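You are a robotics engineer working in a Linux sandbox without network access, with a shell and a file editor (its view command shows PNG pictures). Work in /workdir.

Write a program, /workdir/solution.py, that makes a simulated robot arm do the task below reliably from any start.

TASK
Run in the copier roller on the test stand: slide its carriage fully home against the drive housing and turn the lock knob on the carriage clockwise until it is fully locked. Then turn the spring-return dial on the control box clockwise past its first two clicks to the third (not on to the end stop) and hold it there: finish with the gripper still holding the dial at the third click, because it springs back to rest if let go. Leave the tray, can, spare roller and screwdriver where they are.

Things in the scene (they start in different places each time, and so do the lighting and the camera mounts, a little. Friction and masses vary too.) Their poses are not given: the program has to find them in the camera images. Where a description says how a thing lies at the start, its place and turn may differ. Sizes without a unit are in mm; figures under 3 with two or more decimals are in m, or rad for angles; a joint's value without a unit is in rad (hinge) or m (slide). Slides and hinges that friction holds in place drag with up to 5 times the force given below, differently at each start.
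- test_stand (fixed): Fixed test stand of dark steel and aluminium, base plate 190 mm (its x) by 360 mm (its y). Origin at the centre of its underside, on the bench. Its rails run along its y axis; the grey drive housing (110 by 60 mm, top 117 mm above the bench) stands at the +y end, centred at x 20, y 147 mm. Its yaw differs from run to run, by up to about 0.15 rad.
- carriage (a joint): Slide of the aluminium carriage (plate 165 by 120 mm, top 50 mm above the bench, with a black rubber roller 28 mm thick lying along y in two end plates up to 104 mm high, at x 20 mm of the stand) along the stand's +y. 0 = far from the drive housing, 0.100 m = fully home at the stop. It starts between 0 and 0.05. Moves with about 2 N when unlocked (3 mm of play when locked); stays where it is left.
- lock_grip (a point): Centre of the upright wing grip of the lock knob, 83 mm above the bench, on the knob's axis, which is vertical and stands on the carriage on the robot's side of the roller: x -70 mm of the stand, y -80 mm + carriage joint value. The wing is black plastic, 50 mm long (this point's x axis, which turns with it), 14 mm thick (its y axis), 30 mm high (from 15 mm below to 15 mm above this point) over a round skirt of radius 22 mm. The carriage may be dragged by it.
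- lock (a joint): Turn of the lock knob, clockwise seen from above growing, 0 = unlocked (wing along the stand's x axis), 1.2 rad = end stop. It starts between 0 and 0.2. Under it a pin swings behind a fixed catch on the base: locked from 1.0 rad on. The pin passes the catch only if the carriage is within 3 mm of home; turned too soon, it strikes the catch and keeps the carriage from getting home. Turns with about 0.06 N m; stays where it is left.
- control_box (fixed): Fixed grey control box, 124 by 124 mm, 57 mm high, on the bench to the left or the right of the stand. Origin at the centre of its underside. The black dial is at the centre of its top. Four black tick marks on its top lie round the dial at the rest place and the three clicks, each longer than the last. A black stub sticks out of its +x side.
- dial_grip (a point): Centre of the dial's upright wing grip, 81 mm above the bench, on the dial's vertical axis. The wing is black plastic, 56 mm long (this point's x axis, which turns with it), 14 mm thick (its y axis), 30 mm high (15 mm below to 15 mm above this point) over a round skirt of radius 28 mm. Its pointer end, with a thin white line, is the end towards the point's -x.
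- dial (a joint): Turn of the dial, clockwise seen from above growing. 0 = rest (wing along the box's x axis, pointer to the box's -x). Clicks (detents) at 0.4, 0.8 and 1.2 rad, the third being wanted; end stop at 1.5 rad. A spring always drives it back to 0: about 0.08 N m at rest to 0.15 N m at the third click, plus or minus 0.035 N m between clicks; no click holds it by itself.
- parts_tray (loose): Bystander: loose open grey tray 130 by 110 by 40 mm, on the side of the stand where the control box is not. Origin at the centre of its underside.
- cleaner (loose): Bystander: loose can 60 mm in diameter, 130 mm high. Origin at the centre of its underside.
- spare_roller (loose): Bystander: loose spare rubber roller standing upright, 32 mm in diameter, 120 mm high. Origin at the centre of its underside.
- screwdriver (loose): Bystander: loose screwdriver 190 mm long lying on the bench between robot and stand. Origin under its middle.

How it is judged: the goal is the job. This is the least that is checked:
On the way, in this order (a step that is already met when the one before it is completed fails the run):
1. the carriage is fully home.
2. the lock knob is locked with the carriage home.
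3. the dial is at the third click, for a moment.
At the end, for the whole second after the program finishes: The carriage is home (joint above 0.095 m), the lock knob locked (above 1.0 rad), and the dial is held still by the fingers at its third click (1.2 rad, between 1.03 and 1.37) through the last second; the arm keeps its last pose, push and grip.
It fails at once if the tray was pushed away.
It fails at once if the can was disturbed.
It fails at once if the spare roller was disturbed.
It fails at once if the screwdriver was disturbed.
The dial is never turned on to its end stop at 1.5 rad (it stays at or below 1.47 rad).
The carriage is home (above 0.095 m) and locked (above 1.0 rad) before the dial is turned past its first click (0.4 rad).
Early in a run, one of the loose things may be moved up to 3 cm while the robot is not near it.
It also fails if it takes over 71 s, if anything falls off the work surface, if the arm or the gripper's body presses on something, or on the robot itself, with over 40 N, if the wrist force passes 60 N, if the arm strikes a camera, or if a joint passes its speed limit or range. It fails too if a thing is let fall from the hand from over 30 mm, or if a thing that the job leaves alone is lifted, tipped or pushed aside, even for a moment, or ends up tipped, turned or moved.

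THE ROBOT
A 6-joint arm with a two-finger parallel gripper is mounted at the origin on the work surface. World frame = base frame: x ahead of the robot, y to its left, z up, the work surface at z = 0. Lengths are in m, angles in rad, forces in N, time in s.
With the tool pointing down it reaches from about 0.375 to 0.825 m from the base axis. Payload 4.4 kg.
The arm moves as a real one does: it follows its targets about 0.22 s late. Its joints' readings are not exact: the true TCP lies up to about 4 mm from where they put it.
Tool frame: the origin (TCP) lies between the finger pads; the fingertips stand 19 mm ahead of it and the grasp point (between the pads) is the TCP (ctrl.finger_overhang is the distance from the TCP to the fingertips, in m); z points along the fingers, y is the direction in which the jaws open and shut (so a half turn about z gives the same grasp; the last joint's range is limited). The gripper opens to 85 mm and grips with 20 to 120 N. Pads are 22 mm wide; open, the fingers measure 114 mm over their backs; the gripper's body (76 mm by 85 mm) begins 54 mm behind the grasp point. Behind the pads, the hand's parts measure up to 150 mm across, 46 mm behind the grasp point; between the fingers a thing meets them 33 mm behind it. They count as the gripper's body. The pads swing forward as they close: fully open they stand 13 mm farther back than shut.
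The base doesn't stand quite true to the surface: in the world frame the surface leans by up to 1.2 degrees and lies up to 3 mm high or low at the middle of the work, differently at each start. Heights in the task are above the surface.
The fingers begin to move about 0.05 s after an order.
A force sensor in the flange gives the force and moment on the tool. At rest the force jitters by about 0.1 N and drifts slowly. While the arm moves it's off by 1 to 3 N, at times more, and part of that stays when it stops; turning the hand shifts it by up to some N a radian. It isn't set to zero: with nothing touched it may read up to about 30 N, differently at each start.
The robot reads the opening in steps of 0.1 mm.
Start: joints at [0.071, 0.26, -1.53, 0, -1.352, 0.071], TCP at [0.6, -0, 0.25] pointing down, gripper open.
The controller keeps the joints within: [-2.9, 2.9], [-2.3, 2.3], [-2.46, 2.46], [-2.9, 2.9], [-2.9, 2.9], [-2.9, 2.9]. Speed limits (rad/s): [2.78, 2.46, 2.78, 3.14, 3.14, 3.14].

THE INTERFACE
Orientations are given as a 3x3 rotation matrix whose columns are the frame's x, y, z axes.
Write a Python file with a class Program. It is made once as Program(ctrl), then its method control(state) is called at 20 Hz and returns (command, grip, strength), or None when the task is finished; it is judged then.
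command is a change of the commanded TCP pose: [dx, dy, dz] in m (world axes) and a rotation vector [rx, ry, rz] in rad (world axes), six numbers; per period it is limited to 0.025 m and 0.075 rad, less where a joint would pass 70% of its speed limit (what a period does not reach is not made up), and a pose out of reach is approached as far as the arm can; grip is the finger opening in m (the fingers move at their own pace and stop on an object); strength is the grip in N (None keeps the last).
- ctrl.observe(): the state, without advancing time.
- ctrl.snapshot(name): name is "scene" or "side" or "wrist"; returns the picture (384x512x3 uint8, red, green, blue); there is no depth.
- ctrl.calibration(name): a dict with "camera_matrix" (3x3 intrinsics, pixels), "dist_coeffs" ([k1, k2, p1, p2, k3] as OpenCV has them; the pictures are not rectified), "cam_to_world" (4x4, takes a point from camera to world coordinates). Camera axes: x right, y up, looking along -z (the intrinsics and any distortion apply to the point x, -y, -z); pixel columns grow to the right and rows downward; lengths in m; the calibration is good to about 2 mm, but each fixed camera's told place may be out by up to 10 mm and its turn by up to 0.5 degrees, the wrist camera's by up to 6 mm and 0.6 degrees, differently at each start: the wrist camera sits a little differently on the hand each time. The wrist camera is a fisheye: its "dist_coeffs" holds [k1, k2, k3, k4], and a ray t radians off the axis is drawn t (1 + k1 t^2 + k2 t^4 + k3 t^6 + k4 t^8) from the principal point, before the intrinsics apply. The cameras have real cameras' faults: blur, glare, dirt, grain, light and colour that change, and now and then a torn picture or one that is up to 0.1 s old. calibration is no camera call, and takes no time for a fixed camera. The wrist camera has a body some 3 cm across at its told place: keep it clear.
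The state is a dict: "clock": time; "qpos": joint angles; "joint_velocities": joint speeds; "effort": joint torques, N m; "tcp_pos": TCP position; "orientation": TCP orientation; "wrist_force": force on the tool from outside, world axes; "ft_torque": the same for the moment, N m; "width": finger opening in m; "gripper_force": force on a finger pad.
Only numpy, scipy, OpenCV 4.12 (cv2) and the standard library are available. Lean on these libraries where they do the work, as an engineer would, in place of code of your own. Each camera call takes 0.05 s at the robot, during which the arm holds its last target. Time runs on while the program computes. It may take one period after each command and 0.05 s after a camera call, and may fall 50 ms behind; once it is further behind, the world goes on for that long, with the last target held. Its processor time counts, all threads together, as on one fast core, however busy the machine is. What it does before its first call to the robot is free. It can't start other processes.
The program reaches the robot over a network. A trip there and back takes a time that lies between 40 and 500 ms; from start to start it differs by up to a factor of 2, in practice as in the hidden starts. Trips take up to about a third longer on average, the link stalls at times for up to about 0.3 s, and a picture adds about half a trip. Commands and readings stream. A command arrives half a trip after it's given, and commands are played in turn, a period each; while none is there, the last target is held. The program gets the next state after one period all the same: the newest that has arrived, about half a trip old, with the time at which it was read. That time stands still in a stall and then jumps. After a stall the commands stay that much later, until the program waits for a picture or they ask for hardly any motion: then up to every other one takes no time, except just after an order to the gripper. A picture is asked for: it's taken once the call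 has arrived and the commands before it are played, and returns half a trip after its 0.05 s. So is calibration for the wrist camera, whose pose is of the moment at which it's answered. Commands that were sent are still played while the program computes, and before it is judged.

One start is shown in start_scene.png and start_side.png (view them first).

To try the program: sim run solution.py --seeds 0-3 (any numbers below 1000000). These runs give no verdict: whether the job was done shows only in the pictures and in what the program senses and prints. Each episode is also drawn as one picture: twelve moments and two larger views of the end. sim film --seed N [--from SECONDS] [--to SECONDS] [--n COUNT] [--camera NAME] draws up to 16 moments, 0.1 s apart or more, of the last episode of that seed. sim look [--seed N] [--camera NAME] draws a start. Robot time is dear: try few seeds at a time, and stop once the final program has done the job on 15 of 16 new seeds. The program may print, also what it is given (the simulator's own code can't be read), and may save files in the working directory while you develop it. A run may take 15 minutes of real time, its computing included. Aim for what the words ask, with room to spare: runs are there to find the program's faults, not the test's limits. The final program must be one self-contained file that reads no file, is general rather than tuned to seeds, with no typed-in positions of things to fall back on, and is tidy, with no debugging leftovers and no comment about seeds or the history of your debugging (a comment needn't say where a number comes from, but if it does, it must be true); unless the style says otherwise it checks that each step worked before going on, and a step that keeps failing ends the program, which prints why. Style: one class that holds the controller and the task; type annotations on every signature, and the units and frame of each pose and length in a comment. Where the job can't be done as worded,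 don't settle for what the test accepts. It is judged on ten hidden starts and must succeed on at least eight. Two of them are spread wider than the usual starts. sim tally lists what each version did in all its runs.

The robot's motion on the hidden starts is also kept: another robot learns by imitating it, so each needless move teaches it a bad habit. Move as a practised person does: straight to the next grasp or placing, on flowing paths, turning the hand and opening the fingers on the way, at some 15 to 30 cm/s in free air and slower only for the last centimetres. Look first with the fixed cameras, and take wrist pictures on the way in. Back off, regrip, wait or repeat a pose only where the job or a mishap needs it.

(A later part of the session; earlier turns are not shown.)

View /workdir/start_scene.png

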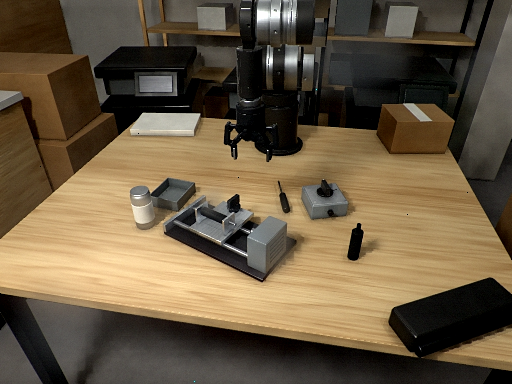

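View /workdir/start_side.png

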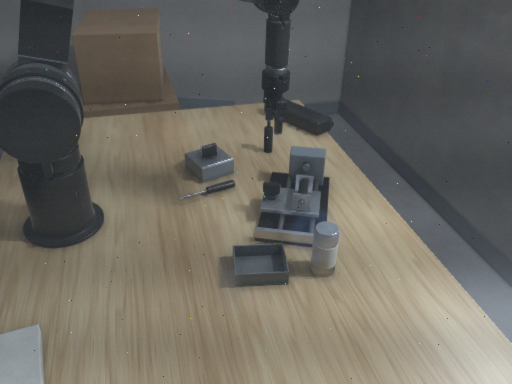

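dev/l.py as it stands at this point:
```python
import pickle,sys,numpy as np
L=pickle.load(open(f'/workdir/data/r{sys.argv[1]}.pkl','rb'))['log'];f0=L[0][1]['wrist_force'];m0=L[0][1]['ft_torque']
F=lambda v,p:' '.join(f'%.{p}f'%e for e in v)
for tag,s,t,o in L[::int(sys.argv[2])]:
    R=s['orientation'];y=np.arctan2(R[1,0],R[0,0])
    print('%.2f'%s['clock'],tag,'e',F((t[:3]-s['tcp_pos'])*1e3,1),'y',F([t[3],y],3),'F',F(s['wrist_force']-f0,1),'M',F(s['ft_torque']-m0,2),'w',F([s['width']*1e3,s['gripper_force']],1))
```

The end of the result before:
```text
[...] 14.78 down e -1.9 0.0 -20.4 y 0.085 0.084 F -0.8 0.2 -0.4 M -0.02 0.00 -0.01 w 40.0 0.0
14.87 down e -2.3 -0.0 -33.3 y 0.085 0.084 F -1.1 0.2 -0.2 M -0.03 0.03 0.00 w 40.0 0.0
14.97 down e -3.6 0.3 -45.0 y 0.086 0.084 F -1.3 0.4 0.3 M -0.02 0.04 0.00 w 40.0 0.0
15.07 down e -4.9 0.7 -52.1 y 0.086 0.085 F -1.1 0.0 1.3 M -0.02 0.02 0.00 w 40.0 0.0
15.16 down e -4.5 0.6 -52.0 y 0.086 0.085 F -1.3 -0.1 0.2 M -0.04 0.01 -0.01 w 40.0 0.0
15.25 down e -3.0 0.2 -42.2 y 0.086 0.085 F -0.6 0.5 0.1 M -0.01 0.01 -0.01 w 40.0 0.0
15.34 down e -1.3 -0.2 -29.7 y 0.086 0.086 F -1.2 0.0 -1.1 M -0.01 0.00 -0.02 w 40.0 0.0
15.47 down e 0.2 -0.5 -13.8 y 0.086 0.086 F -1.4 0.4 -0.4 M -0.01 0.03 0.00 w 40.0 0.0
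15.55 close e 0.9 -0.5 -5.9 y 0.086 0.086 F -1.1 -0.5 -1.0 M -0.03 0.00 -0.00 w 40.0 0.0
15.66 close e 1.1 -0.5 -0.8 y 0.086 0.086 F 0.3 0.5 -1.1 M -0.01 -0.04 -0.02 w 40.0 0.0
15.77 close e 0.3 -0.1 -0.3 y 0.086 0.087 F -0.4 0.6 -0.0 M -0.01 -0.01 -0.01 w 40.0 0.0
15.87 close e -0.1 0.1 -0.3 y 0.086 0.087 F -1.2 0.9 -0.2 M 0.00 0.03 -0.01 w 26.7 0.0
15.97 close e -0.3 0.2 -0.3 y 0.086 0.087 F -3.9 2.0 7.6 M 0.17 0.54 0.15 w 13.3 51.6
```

```bash
cd /workdir; python3 dev/l.py 0 1 | tail -5;  python3 dev/l.py 1 3 | grep -v -e ' go ' ; sim film --seed 0 --from 15.9 --to 17.56 --n 9 --camera wrist
```

View /workdir/pics/film_14_0.png

```text
15.82 close e 0.0 0.1 -0.3 y 0.086 0.087 F -0.9 0.6 -0.3 M -0.00 0.01 -0.01 w 34.1 0.0
15.87 close e -0.1 0.1 -0.3 y 0.086 0.087 F -1.2 0.9 -0.2 M 0.00 0.03 -0.01 w 26.7 0.0
15.92 close e -0.2 0.2 -0.3 y 0.086 0.087 F -1.3 0.9 -0.3 M 0.01 0.02 -0.00 w 19.3 0.0
15.97 close e -0.3 0.2 -0.3 y 0.086 0.087 F -3.9 2.0 7.6 M 0.17 0.54 0.15 w 13.3 51.6
16.02 close e -0.3 0.2 -0.3 y 0.086 0.087 F -3.3 1.6 10.9 M 0.20 0.44 0.10 w 13.3 52.1
2.91 down e -1.3 0.4 -8.0 y 0.253 0.251 F 0.6 1.0 -0.0 M -0.02 -0.01 -0.01 w 85.0 0.0
3.05 down e -0.4 0.0 -22.8 y 0.255 0.252 F 1.1 1.0 0.4 M -0.03 -0.02 0.00 w 77.3 0.0
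3.20 down e -1.3 -0.7 -39.5 y 0.256 0.253 F 1.4 1.1 0.6 M -0.04 -0.02 -0.01 w 56.1 0.0
3.35 down e -2.4 -1.2 -44.8 y 0.258 0.254 F 0.5 0.7 0.5 M -0.03 -0.01 -0.00 w 40.0 0.0
3.50 down e -0.6 -0.8 -29.7 y 0.258 0.255 F 1.3 1.6 -0.8 M -0.02 0.01 0.02 w 40.0 0.0
3.65 down e 1.4 -0.2 -11.2 y 0.258 0.257 F 0.6 1.2 -0.5 M -0.04 -0.03 0.00 w 40.0 0.0
3.81 close e 1.9 -0.1 -1.1 y 0.258 0.258 F 0.4 1.7 -0.7 M -0.03 -0.01 0.01 w 40.0 0.0
3.95 close e 0.5 -0.4 -0.3 y 0.258 0.258 F 0.9 1.2 0.4 M -0.02 -0.02 0.02 w 40.0 0.0
4.08 close e -0.1 -0.6 -0.3 y 0.258 0.258 F 0.6 1.6 -0.2 M -0.03 -0.02 -0.00 w 29.2 0.0
4.25 close e -0.2 -0.6 -0.4 y 0.258 0.259 F -7.8 2.0 19.7 M 0.19 1.63 0.20 w 13.2 51.8
4.39 close e -0.2 -0.6 -0.4 y 0.258 0.259 F -8.0 2.1 19.6 M 0.21 1.65 0.20 w 13.2 51.8
4.55 close e -0.2 -0.6 -0.4 y 0.258 0.259 F -7.9 2.2 19.6 M 0.20 1.66 0.21 w 13.2 51.8
4.70 close e -0.2 -0.6 -0.4 y 0.258 0.259 F -8.1 2.1 19.6 M 0.19 1.64 0.21 w 13.2 51.8
4.85 slide e -0.6 0.5 -0.4 y 0.258 0.259 F -7.8 2.2 19.6 M 0.19 1.65 0.20 w 13.2 51.8
5.00 slide e -2.8 5.8 -0.3 y 0.258 0.259 F -8.0 2.0 19.7 M 0.20 1.64 0.20 w 13.2 51.8
5.14 slide e -6.2 14.1 -0.2 y 0.258 0.259 F -7.9 2.1 19.8 M 0.20 1.65 0.20 w 13.2 51.8
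5.31 slide e -9.6 22.6 -0.0 y 0.258 0.259 F -4.5 -8.8 35.5 M -1.99 1.08 0.27 w 13.2 53.7
5.46 slide e -11.5 27.4 -0.0 y 0.258 0.258 F -3.0 -9.1 28.9 M -1.91 0.84 0.24 w 13.2 53.3
5.60 slide e -12.1 28.9 -0.0 y 0.258 0.259 F -0.5 -6.6 21.0 M -1.61 0.13 0.21 w 13.2 52.1
5.76 slide e -10.8 25.8 -0.0 y 0.258 0.259 F -0.0 -7.8 19.6 M -1.66 0.29 0.16 w 13.2 51.5
5.90 slide e -8.4 20.2 -0.1 y 0.258 0.260 F 1.0 -6.1 17.7 M -1.47 -0.08 0.15 w 13.2 51.4
6.05 creep e -4.9 11.7 -0.1 y 0.258 0.260 F 1.2 -7.4 20.7 M -1.55 0.14 0.12 w 13.2 51.4
6.19 creep e -2.6 6.1 -0.2 y 0.258 0.261 F 1.3 -5.9 16.4 M -1.39 -0.10 0.08 w 13.2 50.9
6.35 creep e -1.6 3.7 -0.2 y 0.258 0.261 F 1.4 -6.2 16.2 M -1.32 -0.19 0.07 w 13.2 50.9
6.48 creep e -1.7 3.9 -0.2 y 0.258 0.261 F 1.9 -6.4 17.9 M -1.40 -0.09 0.13 w 13.2 51.1
6.66 creep e -1.7 3.9 -0.1 y 0.258 0.260 F 1.7 -6.2 18.9 M -1.42 -0.03 0.15 w 13.2 51.3
6.80 creep e -1.6 3.8 -0.1 y 0.258 0.260 F 2.0 -6.2 18.2 M -1.39 -0.09 0.15 w 13.2 51.3
6.96 creep e -1.3 3.0 -0.2 y 0.258 0.260 F 2.3 -5.8 18.5 M -1.38 -0.11 0.15 w 13.2 51.3
7.09 creep e -1.0 2.4 -0.2 y 0.258 0.260 F 6.5 -17.4 18.1 M -3.54 -0.90 0.16 w 13.2 51.2
7.25 creep e -1.0 2.3 -0.2 y 0.258 0.259 F 9.4 -23.3 17.0 M -4.67 -1.56 0.22 w 13.2 51.3
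7.41 creep e -0.9 2.2 -0.2 y 0.258 0.259 F 10.5 -25.4 17.3 M -5.06 -1.74 0.25 w 13.2 51.5
7.54 turn e -0.9 2.2 -0.2 y 0.247 0.259 F 10.4 -25.6 17.2 M -5.12 -1.76 0.25 w 13.2 51.5
7.67 turn e -0.9 2.1 -0.2 y 0.193 0.259 F 10.6 -25.7 17.3 M -5.13 -1.75 0.26 w 13.2 51.5
7.85 turn e -0.8 1.9 -0.2 y 0.102 0.255 F 10.3 -25.2 17.4 M -5.12 -1.75 0.28 w 13.2 51.6
8.01 turn e -0.7 1.7 -0.2 y -0.015 0.224 F 10.6 -24.8 17.4 M -5.01 -1.74 0.29 w 13.2 51.6
8.13 turn e -0.6 1.5 -0.2 y -0.149 0.172 F 10.6 -23.7 17.2 M -4.84 -1.75 0.29 w 13.2 51.7
8.28 turn e -0.5 1.2 -0.2 y -0.289 0.081 F 9.2 -23.3 17.4 M -4.57 -1.73 0.29 w 13.2 51.7
8.45 turn e -0.5 0.9 -0.2 y -0.426 -0.049 F 5.7 -23.0 18.3 M -4.56 -0.91 0.30 w 13.2 51.9
8.60 turn e -0.4 0.7 -0.2 y -0.550 -0.181 F 4.8 -20.5 18.0 M -4.16 -1.01 0.30 w 13.2 51.8
8.73 turn e -0.3 0.4 -0.2 y -0.650 -0.302 F 6.1 -20.1 17.1 M -3.80 -1.15 0.31 w 13.2 51.7
8.91 turn e -0.3 0.3 -0.2 y -0.718 -0.455 F 5.3 -19.0 15.9 M -3.44 -1.39 0.31 w 13.2 51.5
9.06 turn e -0.3 0.3 -0.2 y -0.743 -0.569 F 7.4 -17.2 15.8 M -3.21 -1.65 0.33 w 13.2 51.4
9.20 tcreep e -0.3 0.2 -0.2 y -0.749 -0.653 F 7.6 -16.1 15.8 M -3.06 -1.84 0.33 w 13.2 51.3
9.35 tcreep e -0.4 0.2 -0.2 y -0.766 -0.709 F 2.7 -17.7 17.7 M -3.36 -1.01 0.34 w 13.2 51.6
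9.51 tcreep e -0.4 0.2 -0.2 y -0.790 -0.734 F 3.3 -17.8 17.4 M -3.32 -1.09 0.34 w 13.2 51.6
9.66 tcreep e -0.4 0.2 -0.2 y -0.814 -0.751 F 3.4 -17.5 17.7 M -3.29 -1.12 0.35 w 13.2 51.6
9.80 tcreep e -0.4 0.2 -0.2 y -0.836 -0.769 F 2.4 -17.6 17.6 M -3.26 -1.16 0.35 w 13.2 51.6
9.94 tcreep e -0.4 0.2 -0.2 y -0.850 -0.791 F 2.9 -17.3 16.3 M -3.21 -1.22 0.34 w 13.2 51.6
10.11 tcreep e -0.4 0.2 -0.2 y -0.853 -0.816 F 3.7 -17.1 17.1 M -3.19 -1.29 0.35 w 13.2 51.6
10.26 tcreep e -0.4 0.2 -0.2 y -0.853 -0.833 F 4.4 -16.5 16.6 M -3.04 -1.35 0.66 w 13.2 53.8
10.41 tcreep e -0.4 0.2 -0.2 y -0.853 -0.843 F 4.3 -16.3 17.2 M -2.99 -1.35 0.86 w 13.2 56.3
10.54 tcreep e -0.4 0.2 -0.2 y -0.853 -0.846 F 4.3 -15.8 17.4 M -2.97 -1.37 0.92 w 13.2 57.2
10.71 open e -0.4 0.2 -0.2 y -0.853 -0.847 F 4.5 -15.8 17.3 M -2.98 -1.37 0.93 w 13.2 57.6
10.85 open e -0.3 0.1 -0.1 y -0.853 -0.850 F -1.7 -0.2 0.9 M 0.01 -0.12 0.09 w 19.1 0.0
11.01 open e -0.3 0.1 -0.1 y -0.853 -0.852 F -2.3 -0.2 -0.1 M 0.04 -0.05 0.11 w 39.8 0.0
11.14 open e -0.3 0.1 -0.1 y -0.853 -0.852 F -2.0 -0.2 -0.1 M 0.06 -0.05 0.10 w 40.0 0.0
14.28 down e -1.0 0.1 -9.1 y 0.088 0.088 F 0.6 1.2 0.3 M -0.02 -0.04 0.01 w 40.0 0.0
14.40 down e -1.1 0.4 -25.0 y 0.088 0.088 F -0.0 0.9 0.2 M -0.02 -0.02 -0.01 w 40.0 0.0
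14.57 down e -2.9 1.4 -42.1 y 0.088 0.088 F 0.2 1.1 0.0 M -0.01 0.01 0.01 w 40.0 0.0
14.72 down e -6.1 3.0 -48.4 y 0.088 0.088 F 0.8 0.3 1.2 M -0.04 -0.06 -0.01 w 40.0 0.0
14.88 down e -2.8 1.4 -31.6 y 0.088 0.088 F 0.9 0.5 0.9 M -0.01 -0.01 0.01 w 40.0 0.0
15.03 down e 0.5 -0.2 -11.4 y 0.088 0.088 F 0.6 -0.1 -0.2 M -0.02 -0.00 0.00 w 40.0 0.0
15.18 close e 0.9 -0.4 -1.5 y 0.088 0.088 F 0.8 0.6 -0.6 M -0.02 -0.02 0.00 w 40.0 0.0
15.32 close e -0.0 0.0 -0.5 y 0.088 0.088 F 0.7 1.0 -0.6 M -0.01 -0.01 0.00 w 40.0 0.0
15.44 close e -0.3 0.1 -0.3 y 0.088 0.088 F 0.9 0.6 0.1 M -0.02 -0.02 0.00 w 29.2 0.0
15.62 close e -0.1 0.1 -0.2 y 0.088 0.088 F -1.5 7.8 15.6 M 1.37 0.36 0.05 w 13.2 51.9
picture: /workdir/pics/part_0_0.png
```

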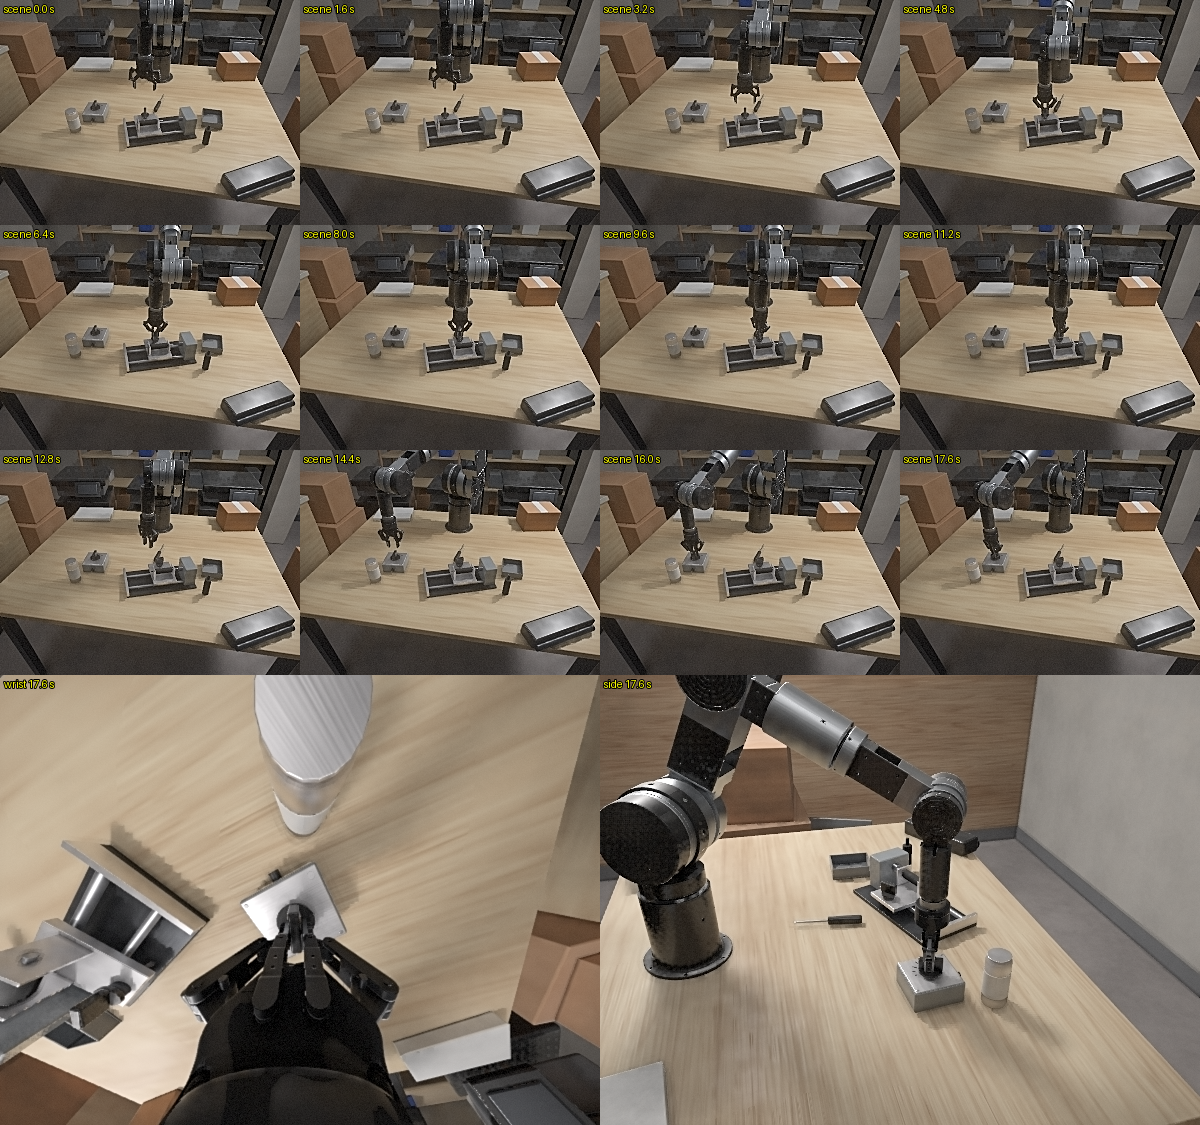

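View /workdir/pics/part_0_0.png

```bash
cd /workdir; python3 - <<'E'
import pickle,numpy as np
np.set_printoptions(precision=1,suppress=True,linewidth=200)
for k,a,b in((0,4.3,11.6),(1,4.0,8)):
  L=pickle.load(open(f'data/r{k}.pkl','rb'))['log'];L=[l for l in L if a<l[1]['clock']<b];q0=L[0][1]['qpos'];p0=L[0][1]['tcp_pos']
  for tag,s,t,o in L[::4]: print('%.2f'%s['clock'],tag,(t[:3]-p0)*1e3,(s['tcp_pos']-p0)*1e3,(s['qpos']-q0)*1e3,s['effort'])
E
```

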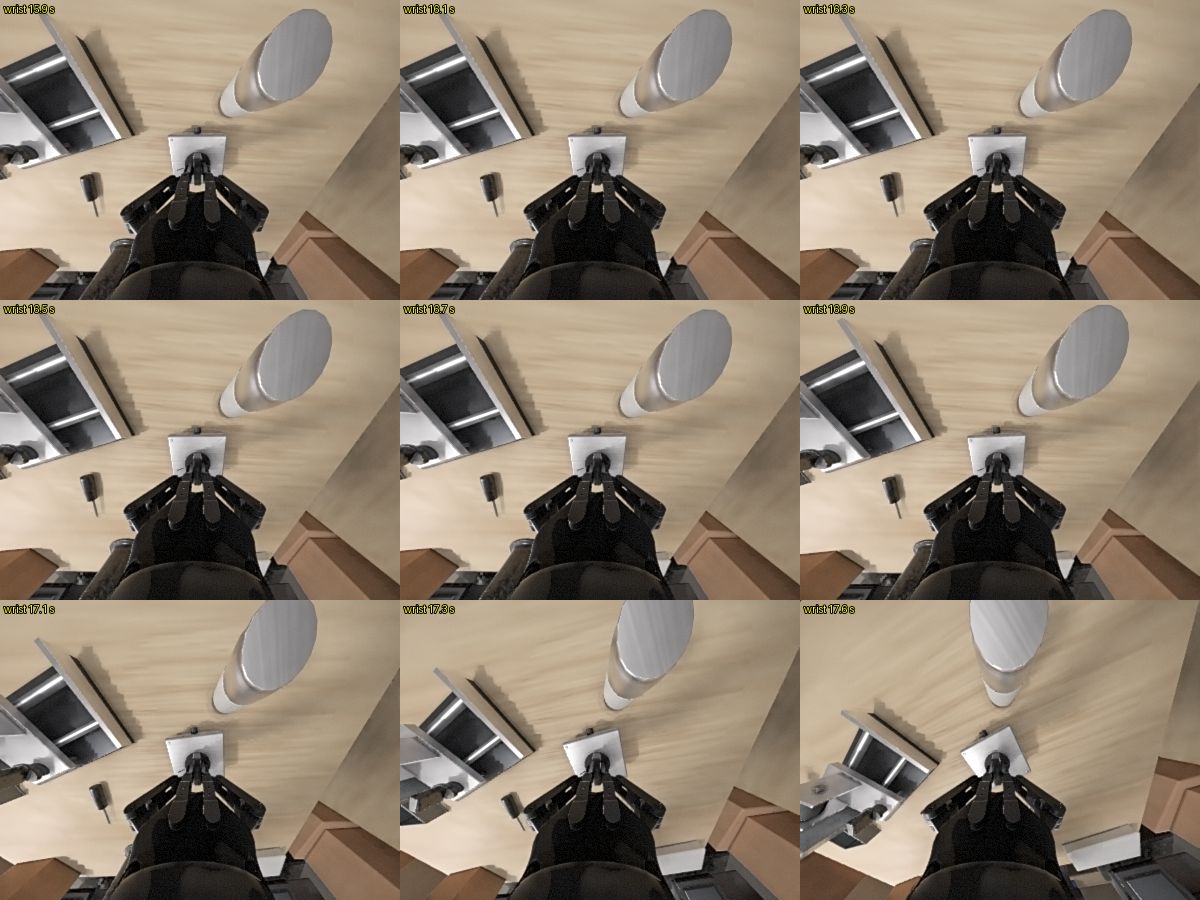

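```text
4.38 close [ 0.2  0.2 -0.2] [0. 0. 0.] [0. 0. 0. 0. 0. 0.] [-18.6 -61.    6.1   5.2   6.4  -0.7]
4.58 close [ 0.2  0.2 -0.2] [ 0.5  0.  -0. ] [ 0.  -0.  -0.  -0.   1.5 -0. ] [-17.1 -69.8   3.5   5.2   6.4  -0.7]
4.74 close [ 0.2  0.2 -0.2] [ 0.6 -0.   0.1] [-0.  -0.1  0.1 -0.1  1.5  0.1] [-16.7 -71.9   2.7   5.3   6.7  -0.7]
4.98 close [ 0.2  0.2 -0.2] [ 0.6 -0.   0.1] [-0.  -0.1  0.1 -0.1  1.5  0.1] [-16.7 -71.8   2.7   5.3   6.8  -0.7]
5.17 slide [ 0.1  0.6 -0.2] [ 0.6 -0.   0.1] [-0.  -0.1  0.1 -0.1  1.5  0.1] [-16.7 -71.8   2.7   5.3   6.8  -0.7]
5.38 slide [-2.9  8.5 -0.1] [ 0.6 -0.   0.1] [-0.  -0.1  0.1 -0.1  1.5  0.1] [-16.7 -71.8   2.7   5.3   6.8  -0.7]
5.58 slide [-8.4 23.5  0.1] [ 0.6 -0.   0.1] [-0.  -0.1  0.  -0.1  1.5  0.1] [  3.2 -85.2  -4.8   5.3   7.2  -0.1]
5.78 slide [-15.1  41.5   0.3] [-0.7  3.   0. ] [ 5.3 -4.1 -5.2 -0.2  4.2  9.5] [ 36.3 -95.1 -12.3   5.4   5.7   0.8]
5.97 slide [-21.5  58.5   0.6] [-5.2 15.   0.2] [ 27.  -14.6 -18.4  -0.2   7.   31.1] [ 29.6 -87.6  -8.3   5.4   5.6   0.8]
6.17 slide [-25.9  70.5   0.7] [-11.5  32.    0.4] [ 58.2 -28.5 -35.5  -0.1  10.4  61.7] [ 23.1 -80.4  -3.8   5.5   5.6   0.7]
6.37 creep [-27.1  73.7   0.8] [-17.6  48.3   0.6] [ 88.6 -40.5 -50.3  -0.1  13.3  91.8] [ 23.7 -80.4  -3.3   5.6   5.8   0.7]
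6.58 creep [-27.3  74.4   0.8] [-22.9  62.5   0.7] [115.2 -50.1 -61.9  -0.1  15.5 117.6] [ 16.9 -74.9  -0.2   5.7   5.7   0.6]
6.77 creep [-27.8  75.6   0.8] [-25.2  68.7   0.8] [127.1 -54.2 -66.8  -0.1  16.5 129.1] [ 17.7 -75.7  -0.1   5.7   5.6   0.6]
6.98 creep [-28.3  77.    0.8] [-25.8  70.3   0.8] [130.1 -54.9 -67.7  -0.1  16.6 132.7] [ 23.1 -80.5  -3.2   5.7   5.9   0.7]
7.17 creep [-28.7  78.    0.8] [-26.2  71.4   0.8] [132.3 -55.5 -68.5  -0.1  16.6 135.1] [ 23.  -79.9  -3.3   5.7   6.2   0.7]
7.38 creep [-28.8  78.3   0.8] [-26.7  72.8   0.8] [134.9 -56.3 -69.4  -0.1  16.6 137.6] [ 22.2 -79.9  -3.4   5.7   6.4   0.7]
7.53 creep [-28.8  78.3   0.8] [-27.1  73.7   0.9] [136.6 -56.8 -70.   -0.1  16.6 139.4] [ 21.9 -79.9  -3.4   5.7   6.6   0.7]
7.77 creep [-28.8  78.3   0.8] [-27.3  74.4   0.9] [137.9 -57.3 -70.6  -0.1  17.  140.6] [ 22.1 -78.9  -2.6   5.7   6.1   0.7]
7.98 turn [-28.8  78.3   0.8] [-27.3  74.5   0.9] [138.1 -57.4 -70.7  -0.1  17.  140.9] [ 22.4 -79.4  -2.9   5.7   6.1   0.7]
8.17 turn [-28.7  78.1   0.8] [-27.3  74.5   0.9] [138.1 -57.4 -70.7  -0.1  17.  141. ] [ 22.5 -79.4  -2.9   5.7   6.1   0.7]
8.38 turn [-28.6  77.8   0.8] [-27.3  74.5   0.9] [138.1 -57.4 -70.7  -0.1  17.  160.3] [ 21.7 -79.1  -2.7   5.6   6.1   1.1]
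8.52 turn [-28.5  77.5   0.8] [-27.3  74.5   0.9] [138.1 -57.4 -70.7  -0.1  17.  206.7] [ 20.6 -78.5  -2.4   5.5   6.1   1.1]
8.78 turn [-28.4  77.1   0.8] [-27.3  74.5   0.9] [138.1 -57.4 -70.7  -0.1  17.  357.4] [ 17.4 -76.8  -1.2   5.2   6.    1.1]
8.97 turn [-28.2  76.8   0.8] [-27.3  74.5   0.9] [138.1 -57.4 -70.7  -0.1  17.  499.6] [ 14.5 -75.   -0.1   5.    5.9   1.2]
9.15 turn [-28.1  76.6   0.8] [-27.3  74.5   0.9] [138.1 -57.4 -70.7  -0.1  17.  653.2] [ 11.5 -73.    1.3   4.8   5.8   1.1]
9.38 turn [-28.1  76.4   0.8] [-27.3  74.5   0.9] [138.1 -57.4 -70.7  -0.1  17.1 842. ] [  7.9 -70.6   3.    4.5   5.5   1. ]
9.57 tcreep [-28.1  76.4   0.8] [-27.3  74.5   0.9] [138.1 -57.4 -70.7  -0.1  17.1 967.3] [  5.8 -69.    4.1   4.3   5.3   0.9]
9.78 tcreep [-28.1  76.4   0.8] [-27.3  74.5   0.9] [ 138.1  -57.4  -70.7   -0.1   17.1 1048.8] [  4.7 -68.2   4.7   4.2   5.2   0.9]
9.97 tcreep [-28.1  76.4   0.8] [-27.3  74.5   0.9] [ 138.1  -57.4  -70.7   -0.1   17.1 1076.1] [  4.5 -68.    4.9   4.2   5.2   1. ]
10.18 tcreep [-28.1  76.4   0.8] [-27.3  74.5   0.9] [ 138.1  -57.4  -70.7   -0.1   17.1 1099.2] [  4.5 -67.9   5.    4.2   5.1   1. ]
10.38 tcreep [-28.1  76.4   0.8] [-27.3  74.5   0.9] [ 138.1  -57.4  -70.7   -0.1   17.1 1129.9] [  4.6 -67.7   5.1   4.1   5.1   1. ]
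10.53 tcreep [-28.1  76.4   0.8] [-27.3  74.5   0.9] [ 138.1  -57.4  -70.7   -0.1   17.1 1152.1] [  4.6 -67.6   5.2   4.1   5.1   1.2]
10.78 tcreep [-28.1  76.4   0.8] [-27.3  74.5   0.9] [ 138.1  -57.4  -70.7   -0.1   17.1 1176.8] [  4.7 -67.5   5.3   4.1   5.    1.8]
10.95 open [-28.1  76.4   0.8] [-27.3  74.5   0.9] [ 138.1  -57.4  -70.7   -0.1   17.1 1182.2] [  4.7 -67.5   5.3   4.1   5.    1.9]
11.17 open [-28.1  76.4   0.8] [-27.3  74.5   0.9] [ 138.1  -57.4  -70.7   -0.1   17.1 1183.7] [  4.7 -67.4   5.3   4.1   5.    2. ]
11.37 open [-28.1  76.4   0.8] [-27.5  74.5   0.7] [ 138.1  -57.3  -70.8   -0.    17.  1188.7] [ 12.4 -70.5   5.3   3.7   4.5   0.7]
11.55 go [-28.1  76.4   1.4] [-27.5  74.6   0.7] [ 138.3  -57.3  -70.8   -0.    17.  1189.8] [ 23.8 -77.1   5.2   2.9   3.4   0.8]
4.04 close [ 0.  -0.5 -0.3] [0. 0. 0.] [0. 0. 0. 0. 0. 0.] [  8.2 -48.8   4.3   0.9   6.5  -0.7]
4.25 close [ 0.  -0.5 -0.3] [0.2 0.1 0.1] [ 0.  -0.1  0.1  0.   0.5 -0.8] [  5.9 -54.4   2.3   0.2   6.8  -0.4]
4.45 close [ 0.  -0.5 -0.3] [0.2 0.1 0.1] [ 0.  -0.1  0.1  0.   0.5 -0.8] [  5.9 -54.2   2.2   0.2   6.9  -0.4]
4.64 close [ 0.  -0.5 -0.3] [0.2 0.1 0. ] [ 0.  -0.1  0.1  0.   0.5 -0.8] [  5.9 -54.1   2.2   0.1   7.   -0.4]
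4.85 slide [-0.4  0.6 -0.3] [0.2 0.1 0.1] [ 0.  -0.1  0.1  0.   0.5 -0.8] [  5.9 -54.1   2.2   0.2   7.   -0.4]
5.05 slide [-3.6  8.3 -0.2] [0.2 0.1 0.1] [ 0.  -0.1  0.1  0.   0.5 -0.8] [  7.1 -54.6   2.    0.2   7.   -0.4]
5.26 slide [-8.6 20.8 -0.1] [-0.   0.6 -0. ] [ 1.5 -0.1 -0.2 -0.2  0.5  0.2] [ 34.1 -71.9  -3.8   0.3   7.2   1. ]
5.46 slide [-14.4  34.8   0. ] [-2.8  7.4  0. ] [16.9 -3.9 -4.3 -0.2  0.6 17.1] [ 32.6 -66.3  -4.2   0.6   7.7   1. ]
5.66 slide [-19.4  47.2   0.1] [-7.8 19.3  0.1] [ 44.3 -10.4 -11.   -0.2   0.7  43.9] [ 28.8 -64.   -3.    1.1   8.3   0.9]
5.82 slide [-22.6  55.    0.2] [-12.2  30.    0.2] [ 69.1 -15.3 -16.3  -0.2   1.1  68.3] [ 26.2 -62.8  -1.4   1.5   8.2   0.9]
6.05 creep [-23.1  56.2   0.2] [-18.2  44.5   0.3] [102.9 -21.1 -22.3  -0.2   1.5 101.2] [ 21.  -60.9   0.    2.1   8.1   0.8]
6.23 creep [-23.5  57.1   0.2] [-21.3  52.    0.4] [120.4 -23.6 -24.9  -0.2   1.5 117.9] [ 16.6 -60.3   0.1   2.3   8.3   0.8]
6.43 creep [-24.   58.4   0.2] [-22.4  54.6   0.4] [126.6 -24.3 -25.6  -0.2   1.5 124.3] [ 22.3 -62.7  -1.    2.4   8.3   0.8]
6.66 creep [-24.5  59.7   0.2] [-22.8  55.8   0.4] [129.3 -24.5 -25.9  -0.2   1.5 127.5] [ 24.1 -63.2  -1.4   2.5   8.4   0.9]
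6.85 creep [-24.9  60.6   0.2] [-23.3  57.    0.4] [132.1 -24.9 -26.2  -0.2   1.5 130.4] [ 23.8 -63.   -1.2   2.5   8.4   0.8]
7.06 creep [-24.9  60.7   0.2] [-23.9  58.2   0.4] [135.2 -25.2 -26.6  -0.3   1.5 133.4] [ 24.2 -62.9  -1.1   2.6   8.4   0.8]
7.25 creep [-24.9  60.7   0.2] [-24.   58.4   0.4] [135.8 -25.4 -26.8  -0.5   1.5 135.1] [ 32.3 -63.   -1.1   2.6   8.4   0.9]
7.46 creep [-24.9  60.7   0.2] [-24.   58.5   0.4] [136.  -25.4 -26.8  -0.6   1.5 135.6] [ 33.5 -63.3  -1.3   2.6   8.4   0.9]
7.62 turn [-24.9  60.6   0.2] [-24.   58.5   0.4] [136.  -25.4 -26.8  -0.6   1.5 135.7] [ 33.6 -63.3  -1.3   2.6   8.4   0.9]
7.85 turn [-24.8  60.4   0.2] [-24.   58.5   0.4] [136.  -25.4 -26.8  -0.6   1.5 139.9] [ 33.4 -63.3  -1.3   2.6   8.4   1.1]
```

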